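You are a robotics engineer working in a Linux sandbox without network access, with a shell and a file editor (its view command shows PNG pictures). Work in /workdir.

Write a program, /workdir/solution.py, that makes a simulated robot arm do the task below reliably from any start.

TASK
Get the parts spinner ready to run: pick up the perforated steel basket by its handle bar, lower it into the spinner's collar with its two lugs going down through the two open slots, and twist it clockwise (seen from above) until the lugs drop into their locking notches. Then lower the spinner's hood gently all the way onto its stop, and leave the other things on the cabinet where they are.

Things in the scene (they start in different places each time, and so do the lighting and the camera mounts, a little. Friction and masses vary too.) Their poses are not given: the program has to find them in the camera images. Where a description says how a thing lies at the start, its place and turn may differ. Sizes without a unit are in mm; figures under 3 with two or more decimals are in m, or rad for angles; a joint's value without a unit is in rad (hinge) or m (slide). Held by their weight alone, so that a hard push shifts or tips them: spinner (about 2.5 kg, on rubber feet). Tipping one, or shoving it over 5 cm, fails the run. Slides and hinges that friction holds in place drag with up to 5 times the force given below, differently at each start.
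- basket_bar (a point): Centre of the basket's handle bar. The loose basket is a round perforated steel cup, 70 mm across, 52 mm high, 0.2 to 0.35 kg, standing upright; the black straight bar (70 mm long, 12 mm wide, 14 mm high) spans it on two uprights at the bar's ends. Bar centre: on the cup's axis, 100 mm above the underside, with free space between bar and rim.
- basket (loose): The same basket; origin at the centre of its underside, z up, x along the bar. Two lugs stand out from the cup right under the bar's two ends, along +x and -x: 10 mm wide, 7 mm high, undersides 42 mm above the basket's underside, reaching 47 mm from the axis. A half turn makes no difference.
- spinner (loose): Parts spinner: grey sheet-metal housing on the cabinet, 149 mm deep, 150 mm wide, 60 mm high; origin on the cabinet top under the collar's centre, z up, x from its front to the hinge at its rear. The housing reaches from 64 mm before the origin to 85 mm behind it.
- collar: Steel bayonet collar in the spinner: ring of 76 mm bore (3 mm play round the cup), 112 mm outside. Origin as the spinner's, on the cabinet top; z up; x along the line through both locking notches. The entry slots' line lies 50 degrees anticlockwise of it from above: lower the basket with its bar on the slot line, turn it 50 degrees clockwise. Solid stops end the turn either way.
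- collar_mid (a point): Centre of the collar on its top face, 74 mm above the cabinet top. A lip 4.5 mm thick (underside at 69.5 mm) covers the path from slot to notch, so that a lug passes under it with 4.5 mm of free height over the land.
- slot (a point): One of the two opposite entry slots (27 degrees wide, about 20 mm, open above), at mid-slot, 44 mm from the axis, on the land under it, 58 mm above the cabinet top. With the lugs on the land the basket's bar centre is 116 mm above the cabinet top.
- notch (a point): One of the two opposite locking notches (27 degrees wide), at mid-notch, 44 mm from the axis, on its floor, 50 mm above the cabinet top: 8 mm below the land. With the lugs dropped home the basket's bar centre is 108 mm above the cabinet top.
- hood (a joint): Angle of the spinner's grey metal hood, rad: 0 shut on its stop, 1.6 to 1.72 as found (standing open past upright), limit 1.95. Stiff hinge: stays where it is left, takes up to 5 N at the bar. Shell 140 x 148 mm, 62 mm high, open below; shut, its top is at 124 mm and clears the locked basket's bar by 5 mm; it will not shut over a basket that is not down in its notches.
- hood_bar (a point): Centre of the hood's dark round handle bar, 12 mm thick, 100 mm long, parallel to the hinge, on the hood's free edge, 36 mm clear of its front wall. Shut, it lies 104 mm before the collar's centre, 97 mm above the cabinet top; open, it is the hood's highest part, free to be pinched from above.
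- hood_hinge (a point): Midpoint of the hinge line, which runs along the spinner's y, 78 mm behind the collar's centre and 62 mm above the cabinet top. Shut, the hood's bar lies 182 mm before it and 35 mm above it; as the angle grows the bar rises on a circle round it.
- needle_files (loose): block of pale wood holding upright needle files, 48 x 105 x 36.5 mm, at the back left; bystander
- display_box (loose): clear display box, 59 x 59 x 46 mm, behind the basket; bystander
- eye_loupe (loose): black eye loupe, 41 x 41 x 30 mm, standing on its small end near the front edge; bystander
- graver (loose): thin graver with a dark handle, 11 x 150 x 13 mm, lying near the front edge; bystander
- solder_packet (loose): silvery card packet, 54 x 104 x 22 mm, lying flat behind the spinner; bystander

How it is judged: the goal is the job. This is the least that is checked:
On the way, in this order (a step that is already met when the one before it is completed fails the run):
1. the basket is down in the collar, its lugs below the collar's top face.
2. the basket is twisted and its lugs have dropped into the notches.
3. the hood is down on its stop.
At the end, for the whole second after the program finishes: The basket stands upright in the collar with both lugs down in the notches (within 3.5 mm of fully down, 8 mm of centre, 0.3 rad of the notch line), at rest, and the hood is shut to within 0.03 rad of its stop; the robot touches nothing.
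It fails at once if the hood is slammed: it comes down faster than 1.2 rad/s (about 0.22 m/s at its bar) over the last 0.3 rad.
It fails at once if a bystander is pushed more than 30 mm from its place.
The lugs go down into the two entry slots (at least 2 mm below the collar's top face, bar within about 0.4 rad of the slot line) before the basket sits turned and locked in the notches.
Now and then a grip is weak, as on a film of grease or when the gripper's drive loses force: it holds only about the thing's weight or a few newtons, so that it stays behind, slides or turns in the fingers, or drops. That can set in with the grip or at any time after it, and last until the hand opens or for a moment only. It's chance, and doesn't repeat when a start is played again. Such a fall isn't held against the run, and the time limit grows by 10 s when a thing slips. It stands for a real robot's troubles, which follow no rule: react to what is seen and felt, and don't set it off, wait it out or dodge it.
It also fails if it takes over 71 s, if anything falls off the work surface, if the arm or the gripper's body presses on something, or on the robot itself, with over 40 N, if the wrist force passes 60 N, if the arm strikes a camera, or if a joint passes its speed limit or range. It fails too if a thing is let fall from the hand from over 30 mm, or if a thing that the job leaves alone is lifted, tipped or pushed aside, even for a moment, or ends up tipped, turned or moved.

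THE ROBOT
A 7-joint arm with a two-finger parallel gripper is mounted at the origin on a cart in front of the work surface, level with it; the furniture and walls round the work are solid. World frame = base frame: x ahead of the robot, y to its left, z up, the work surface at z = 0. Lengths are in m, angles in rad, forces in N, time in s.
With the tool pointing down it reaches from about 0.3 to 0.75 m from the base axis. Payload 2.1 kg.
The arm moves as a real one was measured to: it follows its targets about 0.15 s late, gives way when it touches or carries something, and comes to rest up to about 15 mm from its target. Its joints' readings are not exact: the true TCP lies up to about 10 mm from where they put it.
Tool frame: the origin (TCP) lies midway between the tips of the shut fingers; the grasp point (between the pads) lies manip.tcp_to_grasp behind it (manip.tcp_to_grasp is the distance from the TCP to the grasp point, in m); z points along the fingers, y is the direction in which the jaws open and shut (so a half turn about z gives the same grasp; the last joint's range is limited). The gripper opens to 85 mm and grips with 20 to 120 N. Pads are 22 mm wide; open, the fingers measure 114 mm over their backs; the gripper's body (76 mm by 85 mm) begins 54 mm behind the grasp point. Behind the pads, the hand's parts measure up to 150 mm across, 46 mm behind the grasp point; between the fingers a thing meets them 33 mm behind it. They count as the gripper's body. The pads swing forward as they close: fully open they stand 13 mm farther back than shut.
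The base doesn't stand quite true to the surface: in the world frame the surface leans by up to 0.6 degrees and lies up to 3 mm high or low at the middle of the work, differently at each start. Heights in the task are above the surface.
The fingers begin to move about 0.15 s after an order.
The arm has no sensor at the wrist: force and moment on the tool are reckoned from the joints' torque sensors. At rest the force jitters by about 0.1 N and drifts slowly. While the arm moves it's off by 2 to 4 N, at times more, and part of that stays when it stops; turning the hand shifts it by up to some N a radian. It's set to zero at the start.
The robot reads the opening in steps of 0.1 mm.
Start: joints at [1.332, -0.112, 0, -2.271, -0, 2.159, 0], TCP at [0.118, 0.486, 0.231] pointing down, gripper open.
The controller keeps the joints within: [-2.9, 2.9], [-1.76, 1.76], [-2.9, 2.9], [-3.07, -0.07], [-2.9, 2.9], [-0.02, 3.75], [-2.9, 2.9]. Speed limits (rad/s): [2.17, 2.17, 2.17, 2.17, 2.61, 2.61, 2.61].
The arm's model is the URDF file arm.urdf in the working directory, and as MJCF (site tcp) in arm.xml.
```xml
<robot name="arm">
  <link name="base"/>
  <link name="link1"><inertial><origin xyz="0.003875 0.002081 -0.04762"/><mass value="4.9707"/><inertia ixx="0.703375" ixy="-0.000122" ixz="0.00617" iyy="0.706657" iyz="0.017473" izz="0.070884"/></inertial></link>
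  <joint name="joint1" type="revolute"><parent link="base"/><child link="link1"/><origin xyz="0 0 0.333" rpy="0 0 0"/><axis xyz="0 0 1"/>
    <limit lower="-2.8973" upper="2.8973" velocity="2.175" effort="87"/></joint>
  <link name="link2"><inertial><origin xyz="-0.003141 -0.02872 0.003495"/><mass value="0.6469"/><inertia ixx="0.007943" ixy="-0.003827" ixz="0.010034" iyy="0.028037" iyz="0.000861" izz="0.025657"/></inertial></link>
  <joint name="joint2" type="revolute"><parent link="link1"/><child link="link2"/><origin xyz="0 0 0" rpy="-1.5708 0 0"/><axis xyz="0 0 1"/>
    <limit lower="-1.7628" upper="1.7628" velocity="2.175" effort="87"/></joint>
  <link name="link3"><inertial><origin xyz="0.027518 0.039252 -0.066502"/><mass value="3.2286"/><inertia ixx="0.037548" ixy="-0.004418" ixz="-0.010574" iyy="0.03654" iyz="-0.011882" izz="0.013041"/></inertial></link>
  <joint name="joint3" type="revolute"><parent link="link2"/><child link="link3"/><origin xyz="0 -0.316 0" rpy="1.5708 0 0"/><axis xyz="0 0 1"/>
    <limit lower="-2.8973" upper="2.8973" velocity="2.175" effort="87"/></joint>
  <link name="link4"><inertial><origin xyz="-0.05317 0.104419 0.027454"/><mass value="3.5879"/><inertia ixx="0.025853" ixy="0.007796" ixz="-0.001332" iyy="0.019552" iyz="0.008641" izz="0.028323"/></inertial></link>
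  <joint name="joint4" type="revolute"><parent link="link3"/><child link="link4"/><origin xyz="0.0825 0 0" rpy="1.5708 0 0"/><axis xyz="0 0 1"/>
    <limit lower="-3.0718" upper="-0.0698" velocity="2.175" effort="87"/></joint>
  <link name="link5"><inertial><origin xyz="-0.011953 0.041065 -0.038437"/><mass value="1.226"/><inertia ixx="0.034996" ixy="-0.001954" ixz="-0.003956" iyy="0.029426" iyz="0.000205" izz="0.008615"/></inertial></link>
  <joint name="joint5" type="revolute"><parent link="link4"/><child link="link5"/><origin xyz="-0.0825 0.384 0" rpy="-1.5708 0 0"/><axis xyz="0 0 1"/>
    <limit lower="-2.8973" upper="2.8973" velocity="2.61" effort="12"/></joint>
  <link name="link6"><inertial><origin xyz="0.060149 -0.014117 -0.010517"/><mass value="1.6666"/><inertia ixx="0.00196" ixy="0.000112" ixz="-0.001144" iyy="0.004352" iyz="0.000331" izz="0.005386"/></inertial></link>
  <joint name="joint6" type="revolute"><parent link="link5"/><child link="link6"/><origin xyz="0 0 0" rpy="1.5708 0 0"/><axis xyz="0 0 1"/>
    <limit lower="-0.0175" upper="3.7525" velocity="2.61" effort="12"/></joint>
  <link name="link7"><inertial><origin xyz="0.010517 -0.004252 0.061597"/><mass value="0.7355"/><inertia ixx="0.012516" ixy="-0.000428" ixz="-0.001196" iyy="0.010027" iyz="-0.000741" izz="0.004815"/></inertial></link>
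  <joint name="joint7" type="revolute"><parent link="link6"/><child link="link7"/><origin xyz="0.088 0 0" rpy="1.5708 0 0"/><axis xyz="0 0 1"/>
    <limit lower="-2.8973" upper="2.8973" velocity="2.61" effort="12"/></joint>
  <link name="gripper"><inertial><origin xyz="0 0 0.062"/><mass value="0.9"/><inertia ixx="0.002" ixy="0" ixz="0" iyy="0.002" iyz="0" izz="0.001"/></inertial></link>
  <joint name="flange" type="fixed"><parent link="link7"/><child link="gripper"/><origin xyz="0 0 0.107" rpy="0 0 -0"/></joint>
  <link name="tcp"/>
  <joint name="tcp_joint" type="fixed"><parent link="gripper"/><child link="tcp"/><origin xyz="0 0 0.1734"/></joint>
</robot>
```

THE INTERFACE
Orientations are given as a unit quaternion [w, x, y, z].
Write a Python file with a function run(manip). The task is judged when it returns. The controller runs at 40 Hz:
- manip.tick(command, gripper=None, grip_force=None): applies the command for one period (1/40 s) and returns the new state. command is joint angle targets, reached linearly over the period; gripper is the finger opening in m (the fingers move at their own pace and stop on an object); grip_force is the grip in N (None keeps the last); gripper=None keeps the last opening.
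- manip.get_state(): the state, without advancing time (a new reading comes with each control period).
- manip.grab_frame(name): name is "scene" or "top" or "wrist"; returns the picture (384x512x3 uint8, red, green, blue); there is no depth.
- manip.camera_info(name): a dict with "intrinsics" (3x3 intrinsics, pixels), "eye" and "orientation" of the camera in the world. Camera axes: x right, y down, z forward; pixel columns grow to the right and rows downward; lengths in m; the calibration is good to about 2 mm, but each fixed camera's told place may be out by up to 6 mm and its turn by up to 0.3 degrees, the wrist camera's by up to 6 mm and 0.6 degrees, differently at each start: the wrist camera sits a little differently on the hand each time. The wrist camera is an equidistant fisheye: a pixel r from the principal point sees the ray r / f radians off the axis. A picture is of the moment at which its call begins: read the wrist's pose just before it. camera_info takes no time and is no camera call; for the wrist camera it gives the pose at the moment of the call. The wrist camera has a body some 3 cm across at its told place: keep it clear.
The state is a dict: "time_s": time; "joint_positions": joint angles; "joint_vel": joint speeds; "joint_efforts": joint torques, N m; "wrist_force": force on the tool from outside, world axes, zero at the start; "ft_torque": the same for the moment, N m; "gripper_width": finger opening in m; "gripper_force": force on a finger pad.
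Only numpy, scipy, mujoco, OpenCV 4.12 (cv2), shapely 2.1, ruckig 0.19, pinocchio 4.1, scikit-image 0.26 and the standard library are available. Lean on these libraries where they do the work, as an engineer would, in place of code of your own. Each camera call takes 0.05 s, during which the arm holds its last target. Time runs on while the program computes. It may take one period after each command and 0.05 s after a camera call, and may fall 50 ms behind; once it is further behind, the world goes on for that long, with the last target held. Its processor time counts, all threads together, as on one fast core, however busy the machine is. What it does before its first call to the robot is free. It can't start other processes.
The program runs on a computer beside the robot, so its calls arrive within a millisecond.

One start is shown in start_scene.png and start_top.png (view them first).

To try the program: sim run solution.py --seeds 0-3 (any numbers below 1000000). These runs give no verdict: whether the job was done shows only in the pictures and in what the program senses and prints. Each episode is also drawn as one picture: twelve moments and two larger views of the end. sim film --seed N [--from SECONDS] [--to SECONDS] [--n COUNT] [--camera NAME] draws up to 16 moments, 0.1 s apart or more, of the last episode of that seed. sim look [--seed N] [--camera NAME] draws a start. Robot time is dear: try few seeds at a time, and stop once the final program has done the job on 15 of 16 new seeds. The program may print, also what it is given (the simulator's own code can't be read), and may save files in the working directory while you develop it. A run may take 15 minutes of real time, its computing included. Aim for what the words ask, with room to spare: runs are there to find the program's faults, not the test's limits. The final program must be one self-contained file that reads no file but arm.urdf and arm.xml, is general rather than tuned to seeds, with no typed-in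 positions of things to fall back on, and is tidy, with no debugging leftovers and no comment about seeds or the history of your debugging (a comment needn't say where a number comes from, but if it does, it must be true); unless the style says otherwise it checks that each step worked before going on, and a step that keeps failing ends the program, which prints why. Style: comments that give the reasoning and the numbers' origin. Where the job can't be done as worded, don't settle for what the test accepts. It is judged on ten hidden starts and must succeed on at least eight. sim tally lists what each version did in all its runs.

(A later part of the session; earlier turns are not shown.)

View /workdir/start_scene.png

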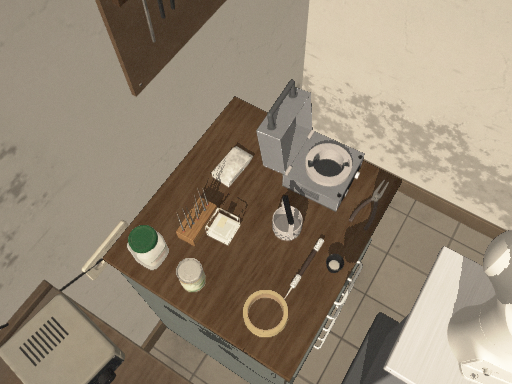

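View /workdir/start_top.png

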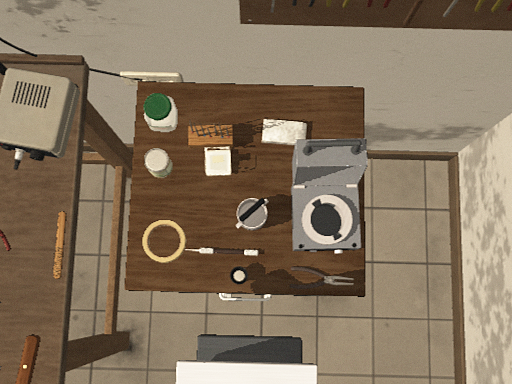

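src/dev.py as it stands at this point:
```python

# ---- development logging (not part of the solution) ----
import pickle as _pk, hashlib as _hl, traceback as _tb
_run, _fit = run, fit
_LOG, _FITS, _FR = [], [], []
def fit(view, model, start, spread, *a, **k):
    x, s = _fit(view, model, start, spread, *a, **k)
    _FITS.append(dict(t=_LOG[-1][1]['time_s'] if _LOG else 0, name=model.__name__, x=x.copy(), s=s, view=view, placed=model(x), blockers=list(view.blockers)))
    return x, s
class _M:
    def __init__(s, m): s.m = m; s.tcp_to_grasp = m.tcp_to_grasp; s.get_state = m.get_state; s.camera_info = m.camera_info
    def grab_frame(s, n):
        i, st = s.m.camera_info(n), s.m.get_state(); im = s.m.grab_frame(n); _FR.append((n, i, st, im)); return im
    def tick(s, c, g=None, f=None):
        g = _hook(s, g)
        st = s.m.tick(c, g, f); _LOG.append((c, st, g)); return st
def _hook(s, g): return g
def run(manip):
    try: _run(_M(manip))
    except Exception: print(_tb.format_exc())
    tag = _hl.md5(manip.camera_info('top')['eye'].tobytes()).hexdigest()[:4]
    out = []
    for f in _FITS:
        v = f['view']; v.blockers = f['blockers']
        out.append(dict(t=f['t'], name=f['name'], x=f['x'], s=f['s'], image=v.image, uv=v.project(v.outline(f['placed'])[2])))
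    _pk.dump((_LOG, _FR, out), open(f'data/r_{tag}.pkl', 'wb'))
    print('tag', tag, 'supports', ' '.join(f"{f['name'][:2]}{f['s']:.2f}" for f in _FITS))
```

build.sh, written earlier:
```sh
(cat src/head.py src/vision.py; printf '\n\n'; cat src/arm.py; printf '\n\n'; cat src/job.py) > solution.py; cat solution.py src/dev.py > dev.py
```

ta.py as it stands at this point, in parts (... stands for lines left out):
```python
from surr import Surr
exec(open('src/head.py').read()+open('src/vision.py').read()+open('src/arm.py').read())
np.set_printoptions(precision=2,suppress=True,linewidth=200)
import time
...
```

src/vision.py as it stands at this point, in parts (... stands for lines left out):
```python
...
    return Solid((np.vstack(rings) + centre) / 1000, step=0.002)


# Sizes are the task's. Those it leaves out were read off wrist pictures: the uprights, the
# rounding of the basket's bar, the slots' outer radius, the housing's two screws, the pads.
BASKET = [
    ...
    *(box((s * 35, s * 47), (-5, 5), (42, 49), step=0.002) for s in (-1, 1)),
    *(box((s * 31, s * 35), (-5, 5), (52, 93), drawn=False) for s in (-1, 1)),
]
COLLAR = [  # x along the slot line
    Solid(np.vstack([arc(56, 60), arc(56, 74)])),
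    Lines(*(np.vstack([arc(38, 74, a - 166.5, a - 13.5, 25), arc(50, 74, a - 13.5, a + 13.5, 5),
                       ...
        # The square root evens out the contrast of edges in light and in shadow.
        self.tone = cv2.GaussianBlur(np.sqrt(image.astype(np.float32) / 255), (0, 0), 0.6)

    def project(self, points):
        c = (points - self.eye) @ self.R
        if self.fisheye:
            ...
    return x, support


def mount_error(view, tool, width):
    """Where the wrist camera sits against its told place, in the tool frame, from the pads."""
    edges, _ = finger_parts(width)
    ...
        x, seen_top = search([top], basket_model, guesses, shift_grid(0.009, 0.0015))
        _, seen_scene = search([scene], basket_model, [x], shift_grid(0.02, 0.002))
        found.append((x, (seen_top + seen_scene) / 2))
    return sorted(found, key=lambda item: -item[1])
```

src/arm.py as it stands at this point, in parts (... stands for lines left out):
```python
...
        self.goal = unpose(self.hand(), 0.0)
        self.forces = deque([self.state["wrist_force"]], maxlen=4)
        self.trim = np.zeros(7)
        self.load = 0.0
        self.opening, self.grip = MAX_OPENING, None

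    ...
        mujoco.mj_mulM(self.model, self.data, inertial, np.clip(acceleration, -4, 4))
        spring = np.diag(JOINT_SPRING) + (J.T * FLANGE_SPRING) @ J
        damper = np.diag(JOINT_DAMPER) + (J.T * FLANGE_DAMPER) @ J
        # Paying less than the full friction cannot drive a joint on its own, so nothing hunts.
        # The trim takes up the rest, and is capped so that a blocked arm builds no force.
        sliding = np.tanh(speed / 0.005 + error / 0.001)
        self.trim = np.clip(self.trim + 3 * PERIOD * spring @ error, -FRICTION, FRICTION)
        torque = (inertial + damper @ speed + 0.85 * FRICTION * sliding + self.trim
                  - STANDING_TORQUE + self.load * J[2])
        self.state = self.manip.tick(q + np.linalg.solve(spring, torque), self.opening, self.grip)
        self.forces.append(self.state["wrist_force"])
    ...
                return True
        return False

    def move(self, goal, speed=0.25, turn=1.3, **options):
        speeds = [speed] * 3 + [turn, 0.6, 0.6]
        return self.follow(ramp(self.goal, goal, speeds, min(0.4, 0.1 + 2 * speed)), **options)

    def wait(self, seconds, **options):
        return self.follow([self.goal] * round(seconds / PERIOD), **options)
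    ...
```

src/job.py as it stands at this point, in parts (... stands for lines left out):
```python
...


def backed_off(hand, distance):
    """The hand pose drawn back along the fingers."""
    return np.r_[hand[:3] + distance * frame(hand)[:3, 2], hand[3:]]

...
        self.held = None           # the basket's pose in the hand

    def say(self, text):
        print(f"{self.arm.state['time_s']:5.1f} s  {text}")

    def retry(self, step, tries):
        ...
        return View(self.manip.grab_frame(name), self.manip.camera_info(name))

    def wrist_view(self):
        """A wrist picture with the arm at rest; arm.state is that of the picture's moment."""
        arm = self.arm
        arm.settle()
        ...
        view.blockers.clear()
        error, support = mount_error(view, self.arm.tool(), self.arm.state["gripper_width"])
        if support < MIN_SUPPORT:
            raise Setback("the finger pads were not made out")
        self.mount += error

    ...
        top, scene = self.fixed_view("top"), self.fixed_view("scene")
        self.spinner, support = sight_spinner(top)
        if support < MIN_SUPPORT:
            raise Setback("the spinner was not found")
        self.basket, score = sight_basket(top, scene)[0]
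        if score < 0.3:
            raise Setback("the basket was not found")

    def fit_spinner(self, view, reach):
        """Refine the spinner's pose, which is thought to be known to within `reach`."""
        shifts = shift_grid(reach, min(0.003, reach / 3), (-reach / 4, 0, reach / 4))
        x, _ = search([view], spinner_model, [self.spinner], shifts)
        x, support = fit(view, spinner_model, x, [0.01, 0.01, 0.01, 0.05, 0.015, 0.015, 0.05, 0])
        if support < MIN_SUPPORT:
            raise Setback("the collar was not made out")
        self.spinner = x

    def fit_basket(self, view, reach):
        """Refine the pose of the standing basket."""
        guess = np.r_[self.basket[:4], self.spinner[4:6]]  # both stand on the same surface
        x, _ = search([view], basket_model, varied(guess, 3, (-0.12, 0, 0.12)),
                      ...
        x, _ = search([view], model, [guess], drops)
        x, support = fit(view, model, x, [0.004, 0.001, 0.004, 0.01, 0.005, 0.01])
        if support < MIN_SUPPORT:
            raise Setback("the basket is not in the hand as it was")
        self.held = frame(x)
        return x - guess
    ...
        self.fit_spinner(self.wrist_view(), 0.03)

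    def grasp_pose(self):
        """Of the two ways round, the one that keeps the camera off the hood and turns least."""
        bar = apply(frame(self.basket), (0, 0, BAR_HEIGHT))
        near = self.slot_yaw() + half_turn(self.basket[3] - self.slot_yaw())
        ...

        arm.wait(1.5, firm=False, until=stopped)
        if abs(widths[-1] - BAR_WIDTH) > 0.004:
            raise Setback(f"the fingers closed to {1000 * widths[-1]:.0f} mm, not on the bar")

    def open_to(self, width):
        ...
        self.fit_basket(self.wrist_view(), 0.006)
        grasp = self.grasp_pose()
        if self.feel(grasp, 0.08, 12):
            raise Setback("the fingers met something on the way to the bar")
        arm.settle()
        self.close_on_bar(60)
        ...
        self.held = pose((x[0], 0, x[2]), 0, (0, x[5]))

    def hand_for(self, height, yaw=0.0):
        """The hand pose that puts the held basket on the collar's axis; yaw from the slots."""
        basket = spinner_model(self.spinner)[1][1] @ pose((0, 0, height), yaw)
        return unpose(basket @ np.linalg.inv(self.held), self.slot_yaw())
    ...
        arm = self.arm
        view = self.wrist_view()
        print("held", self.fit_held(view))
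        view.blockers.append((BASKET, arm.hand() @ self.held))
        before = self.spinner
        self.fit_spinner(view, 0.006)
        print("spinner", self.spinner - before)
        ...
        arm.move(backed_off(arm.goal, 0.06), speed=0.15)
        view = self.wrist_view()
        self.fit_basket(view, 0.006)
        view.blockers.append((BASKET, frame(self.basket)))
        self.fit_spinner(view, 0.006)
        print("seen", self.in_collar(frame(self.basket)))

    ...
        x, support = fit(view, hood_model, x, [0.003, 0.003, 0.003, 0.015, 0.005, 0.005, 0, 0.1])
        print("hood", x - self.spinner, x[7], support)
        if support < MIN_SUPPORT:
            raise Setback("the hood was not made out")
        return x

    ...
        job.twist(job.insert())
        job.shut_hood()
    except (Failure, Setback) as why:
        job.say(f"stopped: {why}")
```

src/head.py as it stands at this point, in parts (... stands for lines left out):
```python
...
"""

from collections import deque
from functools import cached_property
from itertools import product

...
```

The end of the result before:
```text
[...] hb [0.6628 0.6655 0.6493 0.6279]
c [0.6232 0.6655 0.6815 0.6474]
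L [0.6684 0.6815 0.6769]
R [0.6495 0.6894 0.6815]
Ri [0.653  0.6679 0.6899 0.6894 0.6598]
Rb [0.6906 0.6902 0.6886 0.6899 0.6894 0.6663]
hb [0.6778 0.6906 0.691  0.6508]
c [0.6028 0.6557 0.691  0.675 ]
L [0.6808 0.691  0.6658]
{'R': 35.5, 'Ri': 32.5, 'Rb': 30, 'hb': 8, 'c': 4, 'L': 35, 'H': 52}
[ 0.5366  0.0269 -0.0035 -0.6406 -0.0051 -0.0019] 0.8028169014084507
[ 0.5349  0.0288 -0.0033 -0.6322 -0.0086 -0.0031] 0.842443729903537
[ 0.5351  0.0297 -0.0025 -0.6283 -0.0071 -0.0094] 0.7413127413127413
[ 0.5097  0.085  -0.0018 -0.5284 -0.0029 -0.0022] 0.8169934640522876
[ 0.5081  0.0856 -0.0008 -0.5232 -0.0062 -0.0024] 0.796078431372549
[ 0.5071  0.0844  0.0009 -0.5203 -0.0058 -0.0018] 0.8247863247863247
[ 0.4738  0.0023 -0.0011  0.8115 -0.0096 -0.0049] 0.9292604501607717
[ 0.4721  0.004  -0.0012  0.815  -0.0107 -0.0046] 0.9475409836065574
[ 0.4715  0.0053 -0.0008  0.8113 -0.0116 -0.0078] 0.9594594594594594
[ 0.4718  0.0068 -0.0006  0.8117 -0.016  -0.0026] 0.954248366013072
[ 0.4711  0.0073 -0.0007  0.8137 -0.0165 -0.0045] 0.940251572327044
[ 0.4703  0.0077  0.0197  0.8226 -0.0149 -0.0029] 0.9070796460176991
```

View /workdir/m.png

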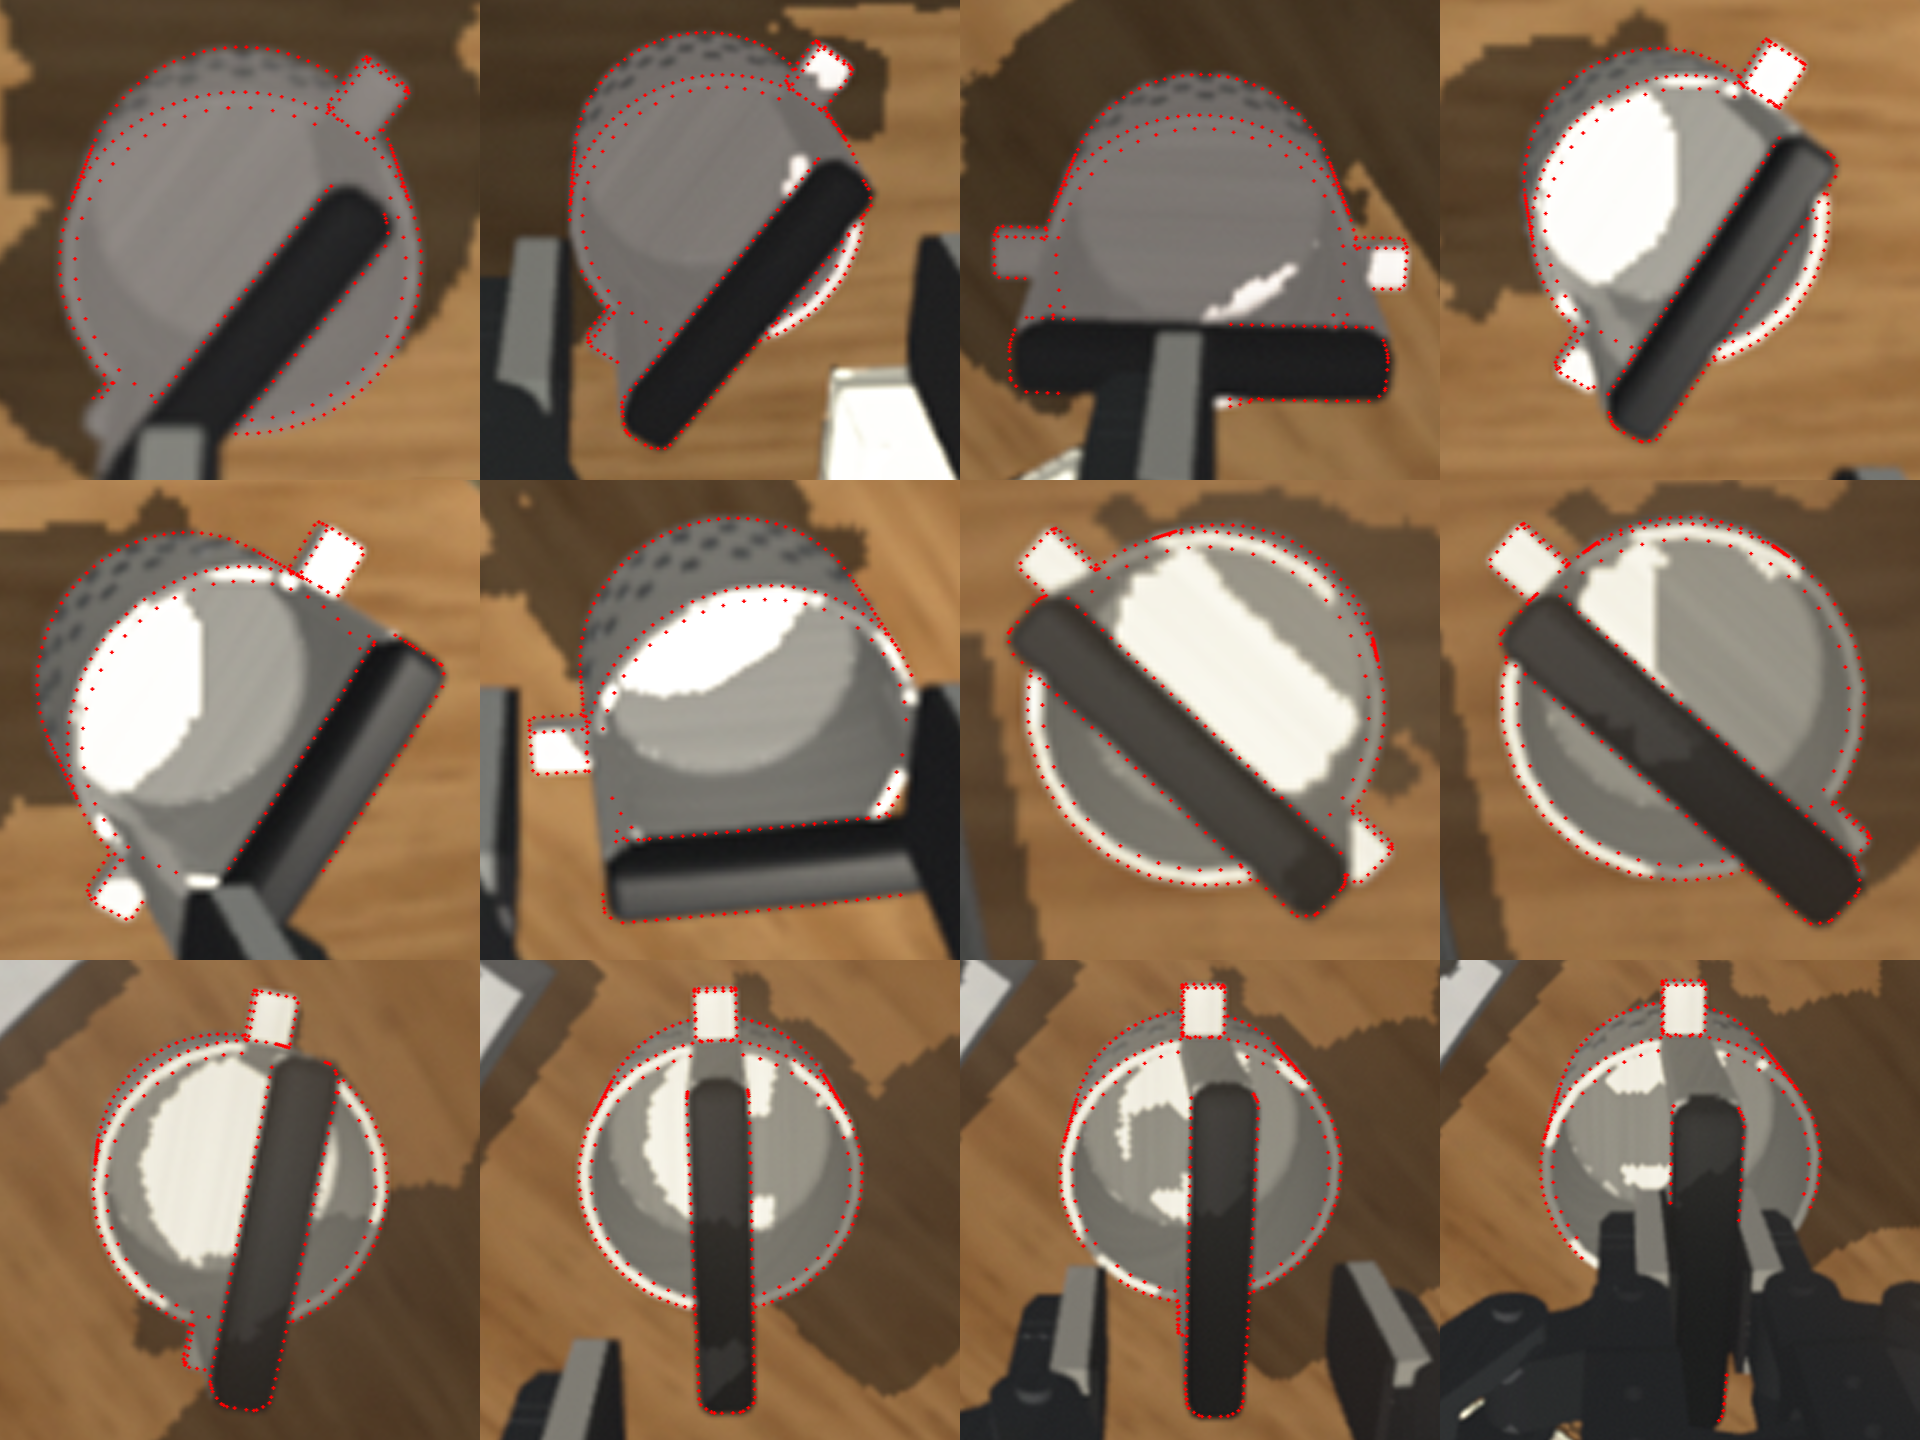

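```bash
cd /workdir; python - <<'E'
s=open('src/vision.py').read()
a=s.index("# Sizes are");b=s.index("COLLAR = [")
s=s[:a]+'''class Bore:
    """The collar as a screen: what is down inside it shows only through the bore."""

    def hides(self, eye, points):
        inside = (points[:, 2] < COLLAR_TOP) & (np.hypot(*points[:, :2].T) < 0.052)
        at_top = eye + (points - eye) * (COLLAR_TOP - eye[2]) / (points[:, 2:] - eye[2])
        return inside & (np.hypot(*at_top[:, :2].T) > 0.037)


# Sizes are the task's. Those it leaves out were read off wrist pictures: the cup's rim and
# foot, the uprights, the bar's rounding, the slots' outer radius, the housing's two screws.
BASKET = [
    Solid(np.vstack([arc(32, 0), arc(35, 6), arc(35.5, 52)])),
    Lines(arc(32.7, 52)),
    rod(0, 35, (0, 0, 100), (6, 7), 4),
    *(box((s * 35, s * 47), (-5, 5), (42, 49), step=0.002) for s in (-1, 1)),
    *(box((s * 32, s * 35.5), (-5.5, 5.5), (52, 97), drawn=False) for s in (-1, 1)),
]
'''+s[b:]
s=s.replace('''def mount_error(''','''def fit_basket(view, model, start, spread):
    """The rim's two edges, 3 mm apart, can be taken for each other: start at three heights."""
    return max((fit(view, model, x, spread, (4, 3, 2, 2), prior=start)
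                for x in varied(start, 2, (-0.004, 0, 0.004))), key=lambda found: found[1])


def mount_error(''')
open('src/vision.py','w').write(s)
s=open('src/arm.py').read()
s=s.replace("self.load = 0.0","self.push = np.zeros(3)  # a force for the hand to exert, on top of its spring's")
s=s.replace("self.load * J[2]","self.push @ at_grasp")
s=s.replace("        # Paying less","        at_grasp = J[:3] + np.cross(J[3:].T, hand[:3] - self.data.body(\"gripper\").xpos).T\n        # Paying less")
s=s.replace('''    def move(self, goal, speed=0.25, turn=1.3, **options):
        speeds = [speed] * 3 + [turn, 0.6, 0.6]
        return self.follow(ramp(self.goal, goal, speeds, min(0.4, 0.1 + 2 * speed)), **options)
''','''    def line(self, goal, speed=0.25, turn=1.3):
        return ramp(self.goal, goal, [speed] * 3 + [turn, 0.6, 0.6], min(0.4, 0.1 + speed))

    def move(self, goal, speed=0.25, turn=1.3, **options):
        return self.follow(self.line(goal, speed, turn), **options)

    def resisted(self, direction, limit):
        """A test for `until`: has the force against `direction` grown by `limit` from now on?"""
        rest = self.force()
        return lambda: (rest - self.force()) @ direction > limit

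    def relax(self):
        """Take the goal back to where the hand is, so that nothing springs on letting go."""
        self.move(unpose(self.hand(), self.goal[3]), speed=0.08, firm=False)
''')
open('src/arm.py','w').write(s)
E
cat > src/job.py <<'E'
# ---------------------------------------------------------------------------
# The job
# ---------------------------------------------------------------------------

UP = np.array([0.0, 0.0, 1.0])
CLEARANCE = 0.015     # of the carried basket over the collar
LOOK_HEIGHT = 0.19    # of the hand when looking down; its tips then pass over the basket's bar
OVER_HOOD = 0.31      # hand height at which the tips pass some 45 mm over the open hood's bar
HOOD_LEAN = 0.35      # towards the robot: eases the reach, and keeps the links off the shut hood
TOUCH = 7.0           # force that means contact; the reading is off by up to 4 N in motion


def backed_off(hand, distance):
    """The hand pose drawn back along the fingers."""
    return np.r_[hand[:3] + distance * frame(hand)[:3, 2], hand[3:]]


def at_height(hand, z):
    return np.r_[hand[:2], z, hand[3:]]


def steadying_press(drag, outward):
    """The force towards the hinge that keeps the spinner on its feet while the hood drags.

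    Moments about the front feet, taken to be 55 mm before the collar's centre. The weight of
    2.5 kg, some 75 mm behind them, holds about 1.8 N m; 1.4 of that is counted on. `outward` is
    the direction from hinge to bar in the spinner's frame. The cap leaves room under the
    wrist's limit of 60 N.
    """
    back, up = HINGE[0] + 0.055, HINGE[2]
    tipping = drag * (np.linalg.norm(HOOD_BAR) + back * outward[0] + up * outward[2])
    lever = back * outward[2] - up * outward[0]
    return np.clip((tipping - 1.4) / lever, 0, np.sqrt(max(48 ** 2 - drag ** 2, 0)))


class Job:
    def __init__(self, manip):
        self.manip = manip
        self.arm = Arm(manip)
        self.mount = np.zeros(3)   # the wrist camera's true place less its told one, tool frame
        self.spinner = None        # parameters of spinner_model and hood_model
        self.basket = None         # parameters of basket_model: where it was last thought to be
        self.astray = False        # the basket has dropped, or was not where it was thought to be
        self.held = None           # the basket's pose (4x4) in the hand

    def say(self, text):
        print(f"{self.arm.state['time_s']:5.1f} s  {text}")

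    def retry(self, step, tries):
        for _ in range(tries):
            try:
                return step()
            except Setback as why:
                self.say(why)
                reason = why
        raise Failure(f"{step.__name__} failed {tries} times, the last time because {reason}")

    # Seeing

    def fixed_view(self, name):
        return View(self.manip.grab_frame(name), self.manip.camera_info(name))

    def wrist_view(self):
        """A wrist picture with the arm at rest; arm.state is that of the picture's moment."""
        arm = self.arm
        arm.settle(0.002)
        arm.state = self.manip.get_state()
        info = self.manip.camera_info("wrist")
        view = View(self.manip.grab_frame("wrist"), info, fisheye=True)
        view.eye += arm.tool()[:3, :3] @ self.mount
        view.blockers = [(finger_parts(arm.state["gripper_width"])[1], arm.tool()),
                         ([Bore()], frame(self.spinner))]
        return view

    def first_sight(self):
        top, scene = self.fixed_view("top"), self.fixed_view("scene")
        self.spinner, support = sight_spinner(top)
        if support < MIN_SUPPORT:
            raise Setback("the spinner was not found")
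        self.basket, score = sight_basket(top, scene)
        print("first", support, score)
        if score < 0.3:
            raise Setback("the basket was not found")

    def survey(self):
        """From above the collar, find the camera's place on the hand, then the spinner's."""
        arm = self.arm
        arm.move(np.r_[self.spinner[:2], LOOK_HEIGHT, self.spinner[3], 0, 0], speed=0.4)
        self.see_spinner(self.wrist_view(), 0.03)

    def calibrate_camera(self):
        view = self.wrist_view()
        view.blockers.clear()
        error, support = mount_error(view, self.arm.tool(), self.arm.state["gripper_width"])
        if support < 0.4:
            raise Setback("the finger pads were not made out")
        self.mount += error

    def see_spinner(self, view, reach):
        """Refine the spinner's pose, which is thought to be known to within `reach`."""
        shifts = shift_grid(reach, min(0.003, reach / 3), (-reach / 4, 0, reach / 4))
        view = view.without(Bore)
        x, _ = search([view], spinner_model, [self.spinner], shifts)
        x, support = fit(view, spinner_model, x, [0.01, 0.01, 0.01, 0.05, 0.01, 0.01, 0.05, 0])
        if support < MIN_SUPPORT:
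            raise Setback("the collar was not made out")
        self.spinner = x

    def see_basket(self, view, reach):
        """Refine the pose of the standing basket."""
        x, _ = search([view], basket_model, varied(self.basket, 3, (-0.12, 0, 0.12)),
                      shift_grid(reach, 0.003, (-0.008, 0, 0.008)))
        x, support = fit_basket(view, basket_model, x, [0.01, 0.01, 0.01, 0.1, 0.007, 0.007])
        if support < MIN_SUPPORT:
            self.astray = True
            raise Setback("the basket is not where it was thought to be")
        self.basket = x

    def see_held(self, view):
        """Measure the basket in the hand; returns how far it has slid down.

        The pads fix the bar's y, yaw and roll. It can slide down, or swing about y.
        """
        hand, before = self.arm.hand(), self.held

        def model(x):
            return [(BASKET, hand @ frame(x))]

        x, _ = search([view], model, [unpose(before, 0.0)],
                      np.outer(np.arange(-0.030, 0.0061, 0.002), UP))
        x, support = fit_basket(view, model, x, [0.004, 0.001, 0.004, 0.01, 0.005, 0.01])
        print("held", x - unpose(before, 0), support)
        if support < MIN_SUPPORT:
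            raise Setback("the basket is not in the hand as it was")
        self.held = frame(x)
        return before[2, 3] - x[2]

    def in_collar(self, basket):
        """A basket pose (4x4) in the collar: x, y, z, the yaw from the slot line, the lean."""
        x = unpose(np.linalg.inv(spinner_model(self.spinner)[1][1]) @ basket, 0.0)
        x[3] = half_turn(x[3])
        return x

    def lugs_down(self):
        """Whether the standing basket is in the bore with its lugs below the collar's top."""
        x = self.in_collar(frame(self.basket))
        return np.hypot(*x[:2]) < 0.01 and x[2] < (ON_LAND + ON_COLLAR) / 2

    # The fingers

    def close_on_bar(self, force):
        arm = self.arm
        arm.opening, arm.grip = 0.0, force
        widths = deque([np.inf], maxlen=5)

        def stopped():
            widths.append(arm.state["gripper_width"])
            return widths[-1] < 2 * BAR_WIDTH and np.ptp(widths) < 0.0003

        arm.wait(1.5, firm=False, until=stopped)
        if abs(widths[-1] - BAR_WIDTH) > 0.004:
            raise Setback(f"the fingers closed to {1000 * widths[-1]:.0f} mm, not on the bar")

    def empty(self):
        return self.arm.state["gripper_width"] < BAR_WIDTH / 2

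    def let_go(self, width):
        arm = self.arm
        arm.push, self.held = np.zeros(3), None
        arm.relax()
        arm.opening = width
        arm.wait(1.0, firm=False, until=lambda: arm.state["gripper_width"] > width - 0.003)

    def reach_for(self, grasp):
        arm = self.arm
        if arm.move(grasp, 0.08, until=arm.resisted(-frame(grasp)[:3, 2], 12)):
            raise Setback("the fingers met something on the way to the bar")
        arm.settle()

    # The basket

    def slot_yaw(self):
        return self.spinner[3] + self.spinner[6]

    def travel(self, goal, **options):
        """A level move that goes round the front of the open hood."""
        arm, spinner = self.arm, frame(self.spinner)
        start, end = apply(np.linalg.inv(spinner), [arm.goal[:3], goal[:3]])
        for point in (start, end):
            # Up to 20 mm behind the collar's centre, the lugs (47 mm) stay off the hood (78 mm).
            if point[0] > 0.02 and min(start[1], end[1]) < 0.13 and abs(start[1] - end[1]) > 0.04:
                front = np.r_[apply(spinner, (0.01, *point[1:])), (arm.goal[3:] + goal[3:]) / 2]
                front[3] = arm.goal[3] if point is start else goal[3]
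                if arm.move(front, **options):
                    return
        arm.move(goal, **options)

    def grasp_pose(self):
        """Of the two ways round, the one that keeps the camera off the hood and turns least."""
        bar = apply(frame(self.basket), (0, 0, BAR_HEIGHT))
        near = self.slot_yaw() + half_turn(self.basket[3] - self.slot_yaw())

        def cost(hand):
            eye = apply(np.linalg.inv(frame(self.spinner)) @ frame(hand), (-0.073, -0.018, 0))
            gap = np.hypot(max(HINGE[0] - eye[0], 0), max(abs(eye[1]) - 0.074, 0))
            return abs(hand[3] - self.arm.goal[3]) + 10 * (gap < 0.05) + 100 * (abs(hand[3]) > 2.5)

        return min((np.r_[bar, near + k * np.pi, self.basket[4:]] for k in (-1, 0, 1)), key=cost)

    def hand_for(self, height, yaw=0.0):
        """The hand pose that puts the held basket on the collar's axis; yaw from the slots."""
        basket = spinner_model(self.spinner)[1][1] @ pose((0, 0, height), yaw)
        return unpose(basket @ np.linalg.inv(self.held), self.slot_yaw())

    def find_again(self):
        raise Failure("astray")

    def take_basket(self):
        arm = self.arm
        arm.opening = 0.06
        self.travel(backed_off(self.grasp_pose(), 0.07))
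        self.see_basket(self.wrist_view(), 0.03)
        arm.opening = 0.04
        arm.move(backed_off(self.grasp_pose(), 0.04), speed=0.12)
        self.see_basket(self.wrist_view(), 0.006)
        self.reach_for(self.grasp_pose())
        self.close_on_bar(60)
        # Closing squares the bar up between the pads; its place along and up them stays.
        x = unpose(np.linalg.inv(arm.hand()) @ frame(self.basket), 0.0)
        self.held = pose((x[0], 0, x[2]), 0, (0, x[5]))
        arm.push = BASKET_WEIGHT * UP

    def check_held(self):
        if self.empty():
            raise Setback("the basket slipped out of the fingers")

    def carry(self):
        """Lift a little and check the grip while a fall would do no harm, then go on."""
        arm = self.arm
        arm.move(at_height(arm.goal, arm.goal[2] + 0.015), speed=0.1)
        view = self.wrist_view()
        self.check_held()
        if self.see_held(view) > 0.004:
            raise Setback("the basket slides in the fingers")
        over = self.hand_for(COLLAR_TOP + CLEARANCE)
        arm.move(at_height(arm.goal, over[2]), until=self.empty)
        self.check_held()
        self.travel(over, until=self.empty)
        self.check_held()

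    def feel_down(self, height, yaw=0.0, firm_above=np.inf):
        """Lower the basket along the collar's axis until it stands; returns its height."""
        arm = self.arm
        path = arm.line(self.hand_for(height, yaw), speed=0.035)
        split = sum(hand[2] > firm_above for hand in path)
        stands = arm.resisted(-UP, TOUCH)

        def ends():
            return stands() or self.empty()

        felt = (arm.follow(path[:split], until=ends)
                or arm.follow(path[split:] + path[-1:] * 6, firm=False, until=ends))
        self.check_held()
        print("down", felt, self.in_collar(arm.hand() @ self.held))
        if not felt:
            raise Setback("the basket was not felt to stand; it slides in the fingers")
        return self.in_collar(arm.hand() @ self.held)[2]

    def insert(self):
        """Line the basket up by sight and lower it; returns the height at which it stands."""
        arm = self.arm
        for _ in range(3):
            view = self.wrist_view()
            self.check_held()
            self.see_held(view)
            view.blockers.append((BASKET, arm.hand() @ self.held))
            self.see_spinner(view, 0.006)
            arm.move(self.hand_for(COLLAR_TOP + 0.007), speed=0.06)
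            arm.settle(0.0007)
            # Firm until the cup is 5 mm into the bore; from there on the bore may guide it.
            height = self.feel_down(ON_LAND - 0.014, 0, self.hand_for(COLLAR_TOP - 0.005)[2])
            if height < (ON_LAND + ON_COLLAR) / 2:
                return height
            self.say(f"the basket caught {1000 * (height - ON_LAND):.0f} mm above the land")
            arm.relax()
            arm.move(self.hand_for(COLLAR_TOP + CLEARANCE), speed=0.08, firm=False)
        raise Setback("the basket would not go down into the slots")

    def twist(self, land, start):
        """Turn from the yaw `start` to the notches, and lower the lugs into them."""
        arm = self.arm
        clear = land + 0.002  # the middle of the lugs' 4.5 mm of free height under the lip
        arm.move(self.hand_for(clear, start), speed=0.06)
        arm.settle()
        rest = arm.state["ft_torque"][2]
        # 1 N m is well above the reading's wander (0.3), and ends the turn if something jams.
        arm.move(self.hand_for(clear, -TWIST), turn=0.7, firm=False,
                 until=lambda: arm.state["ft_torque"][2] - rest > 1.0)
        arm.wait(0.15, firm=False)
        drop = land - self.feel_down(land - 0.02, -TWIST)
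        self.say(f"twisted; the lugs went down {1000 * drop:.1f} mm")

    def put_down(self):
        """After a setback: lower the basket onto what is under it, unless it is gone already."""
        arm = self.arm
        if self.held is not None:
            if not self.empty():
                floor = self.spinner[2] + BAR_HEIGHT - 0.008
                stands = arm.resisted(-UP, TOUCH)
                arm.move(at_height(arm.goal, floor), speed=0.05, firm=False,
                         until=lambda: stands() or self.empty())
            self.basket = unpose(arm.hand() @ self.held, 0.0)
            self.astray = True

    def lock_basket(self):
        """One try at getting the basket home, from wherever it is."""
        arm = self.arm
        if self.astray:
            self.find_again()
        try:
            self.take_basket()
            if self.lugs_down():
                yaw = self.in_collar(frame(self.basket))[3]
                self.twist(self.feel_down(IN_NOTCH - 0.012, yaw), yaw)
            else:
                self.carry()
                self.twist(self.insert(), 0.0)
            self.basket = unpose(arm.hand() @ self.held, 0.0)
        except Setback:
            self.put_down()
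            raise
        finally:
            self.let_go(0.05)
            arm.move(at_height(arm.goal, max(arm.goal[2], LOOK_HEIGHT - 0.02)), speed=0.15)
        view = self.wrist_view()
        self.see_basket(view, 0.006)
        view.blockers.append((BASKET, frame(self.basket)))
        self.see_spinner(view, 0.006)
        x = self.in_collar(frame(self.basket))
        print("seen", x)
        # A lug has 6 degrees of play either way in its notch.
        if x[2] > (IN_NOTCH + ON_LAND) / 2 or abs(x[3] + TWIST) > np.radians(9):
            raise Setback("the lugs are not in the notches")
        self.say("the basket is locked")

    # The hood

    def hood_hand(self, x):
        """The hand at the hood's bar, jaws across it, the camera on the spinner's left."""
        bar = apply(hood_frame(x), HOOD_BAR)
        return np.r_[bar, x[3] - np.pi / 2, HOOD_LEAN * np.sin(x[3]), -HOOD_LEAN * np.cos(x[3])]

    def see_hood(self, reach):
        """The hood's parameters as seen from here; its angle is known to within `reach`."""
        view = self.wrist_view()
        guesses = varied(self.spinner, 7, np.arange(-reach, reach + 0.01, 0.02))
        x, _ = search([view], hood_model, guesses, shift_grid(0.006, 0.002))
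        x, support = fit(view, hood_model, x, [0.003, 0.003, 0.002, 0.015, 0.005, 0.005, 0, 0.1],
                         prior=np.r_[self.spinner[:7], x[7]])
        print("hood", x - self.spinner, x[7], support)
        if support < 0.4:
            raise Setback("the hood was not made out")
        self.spinner[7] = x[7]
        return x

    def go_to_hood(self):
        arm = self.arm
        arm.move(np.r_[apply(frame(self.spinner), (0, 0, OVER_HOOD)), arm.goal[3:]])
        arm.move(backed_off(self.hood_hand(self.spinner), 0.07))

    def swing_hood(self, hood):
        """Lead the bar down its circle until the hood is felt to be on its stop."""
        arm = self.arm
        spinner = frame(hood)
        hinge, radius = apply(spinner, HINGE), np.linalg.norm(HOOD_BAR)
        rest = arm.force()
        lead, rate, surplus = hood[7], 0.0, 0.0
        drags = deque([0.0], maxlen=40)
        while True:
            spoke = (arm.hand()[:3, 3] - hinge) @ spinner[:3, :3] * (1, 0, 1)
            outward = spoke / np.linalg.norm(spoke)
            angle = np.arctan2(spoke[2], -spoke[0]) - np.arctan2(HOOD_BAR[2], -HOOD_BAR[0])
            self.spinner[7] = np.clip(angle, 0, hood[7])
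            force = (arm.force() - rest) @ spinner[:3, :3]
            drag = force @ (outward[2], 0, -outward[0])
            drags.append(drag)
            starting = angle > hood[7] - 0.03
            if angle < 0.1 and drag > np.median(drags) + TOUCH and not (starting and drag < 25):
                print("stop", angle, drag, np.median(drags))
                return
            # The bar rolls up to 10 mm along the pads as it turns; more than that is a slip.
            if self.empty() or angle < -0.12 or abs(np.linalg.norm(spoke) - radius) > 0.018:
                raise Setback("the hood's bar slipped in the fingers")
            if drag > 38:
                raise Setback("the hood is blocked")

            # Until the hood gives, its drag is unknown: press ahead of need and pull slowly.
            press = steadying_press(drag + (4 if starting else 1), outward)
            surplus = np.clip(surplus + 2 * PERIOD * (force @ outward - press), -8, 8)
            arm.push = -(press - surplus) * spinner[:3, :3] @ outward
            # At most 0.5 rad/s, against 1.2 for a slam, and 0.15 rad/s onto the stop.
            wanted = 0.15 if starting else np.clip(2 * (angle - 0.08), 0.15, 0.5)
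            rate += np.clip(wanted - rate, -PERIOD, PERIOD)
            lead -= rate * PERIOD
            arm.step(self.hood_hand(np.r_[hood[:7], lead]), firm=False)
            _DBG.append((angle, drag, force @ outward, press, np.linalg.norm(spoke) - radius))

    def shut_hood(self):
        """One try at shutting the hood, from whatever angle it has."""
        arm = self.arm
        arm.opening = 0.05
        arm.move(backed_off(self.hood_hand(self.spinner), 0.07), speed=0.12)
        hood = self.see_hood(0.14)
        try:
            arm.opening = 0.034  # 11 mm of play a side; the bar is only 36 mm off the hood
            arm.move(backed_off(self.hood_hand(hood), 0.04), speed=0.12)
            self.reach_for(self.hood_hand(hood))
            self.close_on_bar(40)
            self.swing_hood(hood)
        finally:
            self.let_go(0.03)
            arm.move(backed_off(arm.goal, 0.07), speed=0.12)
        if self.see_hood(0.14)[7] > 0.03:
            raise Setback("the hood is not on its stop")
        self.say("the hood is shut")

_DBG=[]
def run(manip):
    np.set_printoptions(precision=4, suppress=True, linewidth=150)
    job = Job(manip)
    try:
        job.retry(job.first_sight, 2)
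        job.retry(job.calibrate_camera, 2)
        job.retry(job.survey, 2)
        job.retry(job.lock_basket, 4)
        job.go_to_hood()
        job.retry(job.shut_hood, 4)
    except Failure as why:
        job.say(f"stopped: {why}")
    if _DBG: print(np.round(np.array(_DBG)[::14].T*[[1],[1],[1],[1],[1000]],1))
E
python - <<'E'
s=open('/workdir/src/vision.py').read()
s=s.replace("    return sorted(found, key=lambda item: -item[1])","    return max(found, key=lambda item: item[1])")
open('/workdir/src/vision.py','w').write(s)
s=open('/workdir/src/job.py').read()
s=s.replace("        view = view.without(Bore)\n","")
s=s.replace('''        view.blockers = [(finger_parts(arm.state["gripper_width"])[1], arm.tool()),
                         ([Bore()], frame(self.spinner))]
''','''        view.blockers = [(finger_parts(arm.state["gripper_width"])[1], arm.tool())]
''')
s=s.replace('''        x, _ = search([view], basket_model, varied(self.basket, 3, (-0.12''','''        view = view.behind([Bore()], frame(self.spinner))
        x, _ = search([view], basket_model, varied(self.basket, 3, (-0.12''')
s=s.replace('''            view.blockers.append((BASKET, arm.hand() @ self.held))
            self.see_spinner(view, 0.006)''','''            self.see_spinner(view.behind(BASKET, arm.hand() @ self.held), 0.006)''')
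s=s.replace('''        view.blockers.append((BASKET, frame(self.basket)))
        self.see_spinner(view, 0.006)''','''        self.see_spinner(view.behind(BASKET, frame(self.basket)), 0.006)''')
open('/workdir/src/job.py','w').write(s)
s=open('/workdir/src/vision.py').read()
s=s.replace('''    def project(self, points):''','''    def behind(self, parts, T):
        """The same view with one more thing in the way."""
        view = copy(self)
        view.blockers = self.blockers + [(parts, T)]
        return view

    def project(self, points):''')
open('/workdir/src/vision.py','w').write(s)
E
sed -i 's/^from functools/from copy import copy\nfrom functools/' src/head.py; sh build.sh; sim run dev.py --seeds 2-5
```

```text
seed 2: ran (31.68 s, 0.18 s of it while the program computed)
  peaks (forces smoothed over 0.04 s; joint_speed as a share of its limit): {'wrist_N': 24.19, 'joint_speed': 0.75}
  printed:
    first 0.9327548806941431 0.6319187147080191
    held [-0.0006  0.0006  0.0002 -0.0036 -0.0003 -0.0026] 0.8928571428571429
    held [ 0.0002  0.0003 -0.0028  0.      0.0017 -0.001 ] 0.7901785714285714
    down True [ 0.0012 -0.0004  0.0126 -0.0001 -0.0007 -0.0027]
    down True [-0.     -0.0001  0.0045 -0.8692 -0.0009  0.0026]
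     16.6 s  twisted; the lugs went down 8.1 mm
    seen [-0.0008 -0.0023  0.0028 -0.8734 -0.0016  0.0064]
     18.4 s  the basket is locked
    hood [ 0.0021 -0.004  -0.0008 -0.0009 -0.0011  0.0009  0.      0.0045] 1.6645105030572127 0.736
    stop -0.016525299251560127 14.106772106864945 6.978599557800951
    hood [ 0.0029  0.0061  0.0011  0.0013 -0.0035  0.0002  0.     -0.0106] -0.01060245641891315 0.6681222707423581
     30.3 s  the hood is shut
    [[ 1.7  1.7  1.6  1.5  1.3  1.2  1.   0.9  0.7  0.5  0.3  0.2  0.1  0.1 -0. ]
     [ 0.   7.4  9.9 14.2 12.8 11.8 11.6 10.8 10.1  8.4  7.3  7.1  6.9  6.8  6.1]
     [ 0.   8.5 22.5 19.  16.4 13.1  7.4  7.7  4.3  1.8 -0.1 -0.9 -0.6 -1.3 -0.9]
     [ 0.  16.2 14.3 21.4 14.5 10.   7.4  4.3  1.7  0.   0.   0.   0.   0.   0. ]
     [-0.2 -1.1 -1.9 -1.4  0.   1.7  3.   2.9  2.8  2.   1.   0.3  0.1 -0.2 -0.3]]
    tag a2f5 supports sp0.93 sp0.28 mo0.71 sp0.86 ba0.88 ba0.92 ba0.92 ba0.96 ba0.96 ba0.96 mo0.89 mo0.89 mo0.89 mo0.79 mo0.79 mo0.79 sp0.87 ba0.60 ba0.93 ba0.94 sp0.87 ho0.74 ho0.67
seed 3: ran (31.09 s, 0.19 s of it while the program computed)
  peaks (forces smoothed over 0.04 s; joint_speed as a share of its limit): {'wrist_N': 17.12, 'joint_speed': 0.67}
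  printed:
    first 0.9233870967741935 0.5975459491921595
    held [-0.001   0.0004  0.0005  0.0015 -0.0008 -0.0017] 0.8235294117647058
    held [-0.0002  0.0002  0.0003  0.0015  0.0006 -0.0022] 0.665158371040724
    down True [ 0.002   0.0001  0.0129  0.0021 -0.0007 -0.0039]
    down True [-0.0006 -0.      0.0048 -0.8723 -0.0011  0.0041]
     16.6 s  twisted; the lugs went down 8.0 mm
    seen [-0.001  -0.002   0.0038 -0.8785  0.0002  0.0036]
     18.4 s  the basket is locked
    hood [ 0.0016 -0.005  -0.0005 -0.0071 -0.0011  0.0005  0.     -0.0631] 1.596917343343262 0.8024193548387096
    stop -5.939128021378859e-05 11.427937679815582 3.604882014965348
    hood [ 0.0011  0.0055 -0.0018 -0.0045 -0.0023  0.001   0.     -0.0119] -0.011934825005550516 0.8370044052863436
     29.7 s  the hood is shut
    [[ 1.6  1.6  1.5  1.4  1.3  1.1  0.9  0.7  0.6  0.4  0.2  0.1  0.1  0. ]
     [ 0.   5.9  6.8  8.6  7.6  6.4  6.6  5.9  6.3  4.7  4.1  5.   3.4  2.7]
     [ 0.   6.4 11.3  6.5  4.   3.8  3.8  3.6  3.5  0.6 -0.9 -0.6 -1.1 -0.4]
     [ 0.  11.2  5.8  8.   4.2  0.9  0.   0.   0.   0.   0.   0.   0.   0. ]
     [ 0.7 -0.   0.1  0.6  1.9  3.   4.1  5.   5.   3.5  2.5  2.   1.6  1.3]]
    tag 0b77 supports sp0.92 sp0.31 mo0.69 sp0.77 ba0.89 ba0.90 ba0.90 ba0.85 ba0.85 ba0.85 mo0.82 mo0.82 mo0.82 mo0.67 mo0.66 mo0.62 sp0.75 ba0.77 ba0.91 ba0.92 sp0.82 ho0.80 ho0.84
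seed 4: ran (31.75 s, 0.17 s of it while the program computed)
  peaks (forces smoothed over 0.04 s; joint_speed as a share of its limit): {'wrist_N': 24.68, 'joint_speed': 0.69}
  printed:
    first 0.9314516129032258 0.6074343283492806
    held [-0.0008  0.0002 -0.      0.0031 -0.0014 -0.0024] 0.8703703703703703
    held [-0.      0.0004 -0.0007  0.002   0.0009 -0.0025] 0.7339449541284404
    down True [ 0.0014  0.0004  0.0123  0.0016 -0.0003 -0.0038]
    down True [-0.0005 -0.0008  0.0045 -0.8701 -0.0021  0.0044]
     16.9 s  twisted; the lugs went down 7.8 mm
    seen [-0.0016 -0.002   0.0049 -0.8789 -0.001   0.0155]
     18.7 s  the basket is locked
    hood [-0.0003 -0.0054 -0.0005  0.0026 -0.0007  0.0004  0.      0.0206] 1.680638171111091 0.7804878048780488
    stop -0.0010442165867355913 12.990129142184797 5.876838527867145
    hood [ 0.0024  0.0065 -0.0006  0.0012 -0.0041  0.001   0.     -0.0048] -0.004781504409477351 0.7733333333333333
     30.4 s  the hood is shut
    [[ 1.7  1.7  1.6  1.5  1.4  1.2  1.   0.9  0.7  0.5  0.3  0.2  0.1  0.1  0. ]
     [ 0.   7.8 10.6 13.4 12.3 11.9 10.9 11.1  9.1  7.7  6.6  7.6  6.7  5.8  4.9]
     [ 0.  10.5 21.7 18.2 16.1  9.1  6.3  6.4  3.3  2.3  0.1 -0.6 -0.5  0.4 -0.6]
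     [ 0.  17.9 16.2 20.3 13.9 10.4  6.7  4.9  0.8  0.   0.   0.   0.   0.   0. ]
     [ 0.3 -0.9 -1.5 -1.   0.2  1.7  2.9  2.7  2.2  1.1 -0.  -0.7 -1.  -1.2 -1.3]]
    tag d90b supports sp0.93 sp0.26 mo0.68 sp0.80 ba0.75 ba0.84 ba0.91 ba0.94 ba0.94 ba0.94 mo0.87 mo0.86 mo0.87 mo0.69 mo0.73 mo0.72 sp0.79 ba0.92 ba0.93 ba0.86 sp0.80 ho0.78 ho0.77
seed 5: ran (31.12 s, 0.55 s of it while the program computed)
  peaks (forces smoothed over 0.04 s; joint_speed as a share of its limit): {'wrist_N': 26.15, 'joint_speed': 0.81}
  printed:
    first 0.9172113289760349 0.5799924925433727
    held [ 0.0006  0.0006 -0.0001 -0.0023 -0.0009 -0.0014] 0.9238095238095239
    held [-0.0002  0.0001 -0.      0.0001  0.0008  0.0007] 0.84688995215311
    down True [ 0.0021 -0.0001  0.0114 -0.0008 -0.0009 -0.0061]
    down True [-0.      0.0001  0.0035 -0.8778  0.0016  0.0028]
     17.4 s  twisted; the lugs went down 7.9 mm
    seen [-0.001  -0.0021  0.0035 -0.8912 -0.0003 -0.0003]
     19.1 s  the basket is locked
    hood [ 0.0031 -0.0046  0.0002 -0.002   0.0001  0.0005  0.     -0.0756] 1.5843526498532534 0.8066037735849056
    stop -0.02979275659796976 12.775070447508561 5.504523413938976
     29.8 s  stopped: the hand cannot reach [ 0.381 -0.121  0.109]
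    [[ 1.6  1.6  1.5  1.4  1.3  1.1  0.9  0.8  0.6  0.4  0.2  0.1  0.1  0.  -0. ]
     [ 0.   8.5 11.4 15.5 13.4 11.5 10.6  9.   8.9  7.5  5.7  5.9  6.   4.1 11.4]
     [ 0.  10.1 20.8 17.6 15.3 10.4  7.2  5.5  7.3 -0.3  1.9 -0.7 -0.2 -0.9  5.2]
     [ 0.  17.  15.8 21.7 13.9  8.3  5.1  1.3  0.   0.   0.   0.   0.   0.   0. ]
     [ 0.1 -1.1 -1.5 -0.8  0.8  1.9  2.3  2.2  1.4  1.   0.3  0.1  0.1 -0.  -0.1]]
    tag 052b supports sp0.92 sp0.21 mo0.69 sp0.84 ba0.95 ba0.94 ba0.95 ba0.96 ba0.96 ba0.96 mo0.92 mo0.92 mo0.91 mo0.85 mo0.84 mo0.84 sp0.82 ba0.95 ba0.94 ba0.89 sp0.83 ho0.81
seed 2 drawn, picture: /workdir/pics/film_9_2.png
seed 3 drawn, picture: /workdir/pics/film_9_3.png
seed 4 drawn, picture: /workdir/pics/film_9_4.png
seed 5 drawn, picture: /workdir/pics/film_9_5.png
4 run
```

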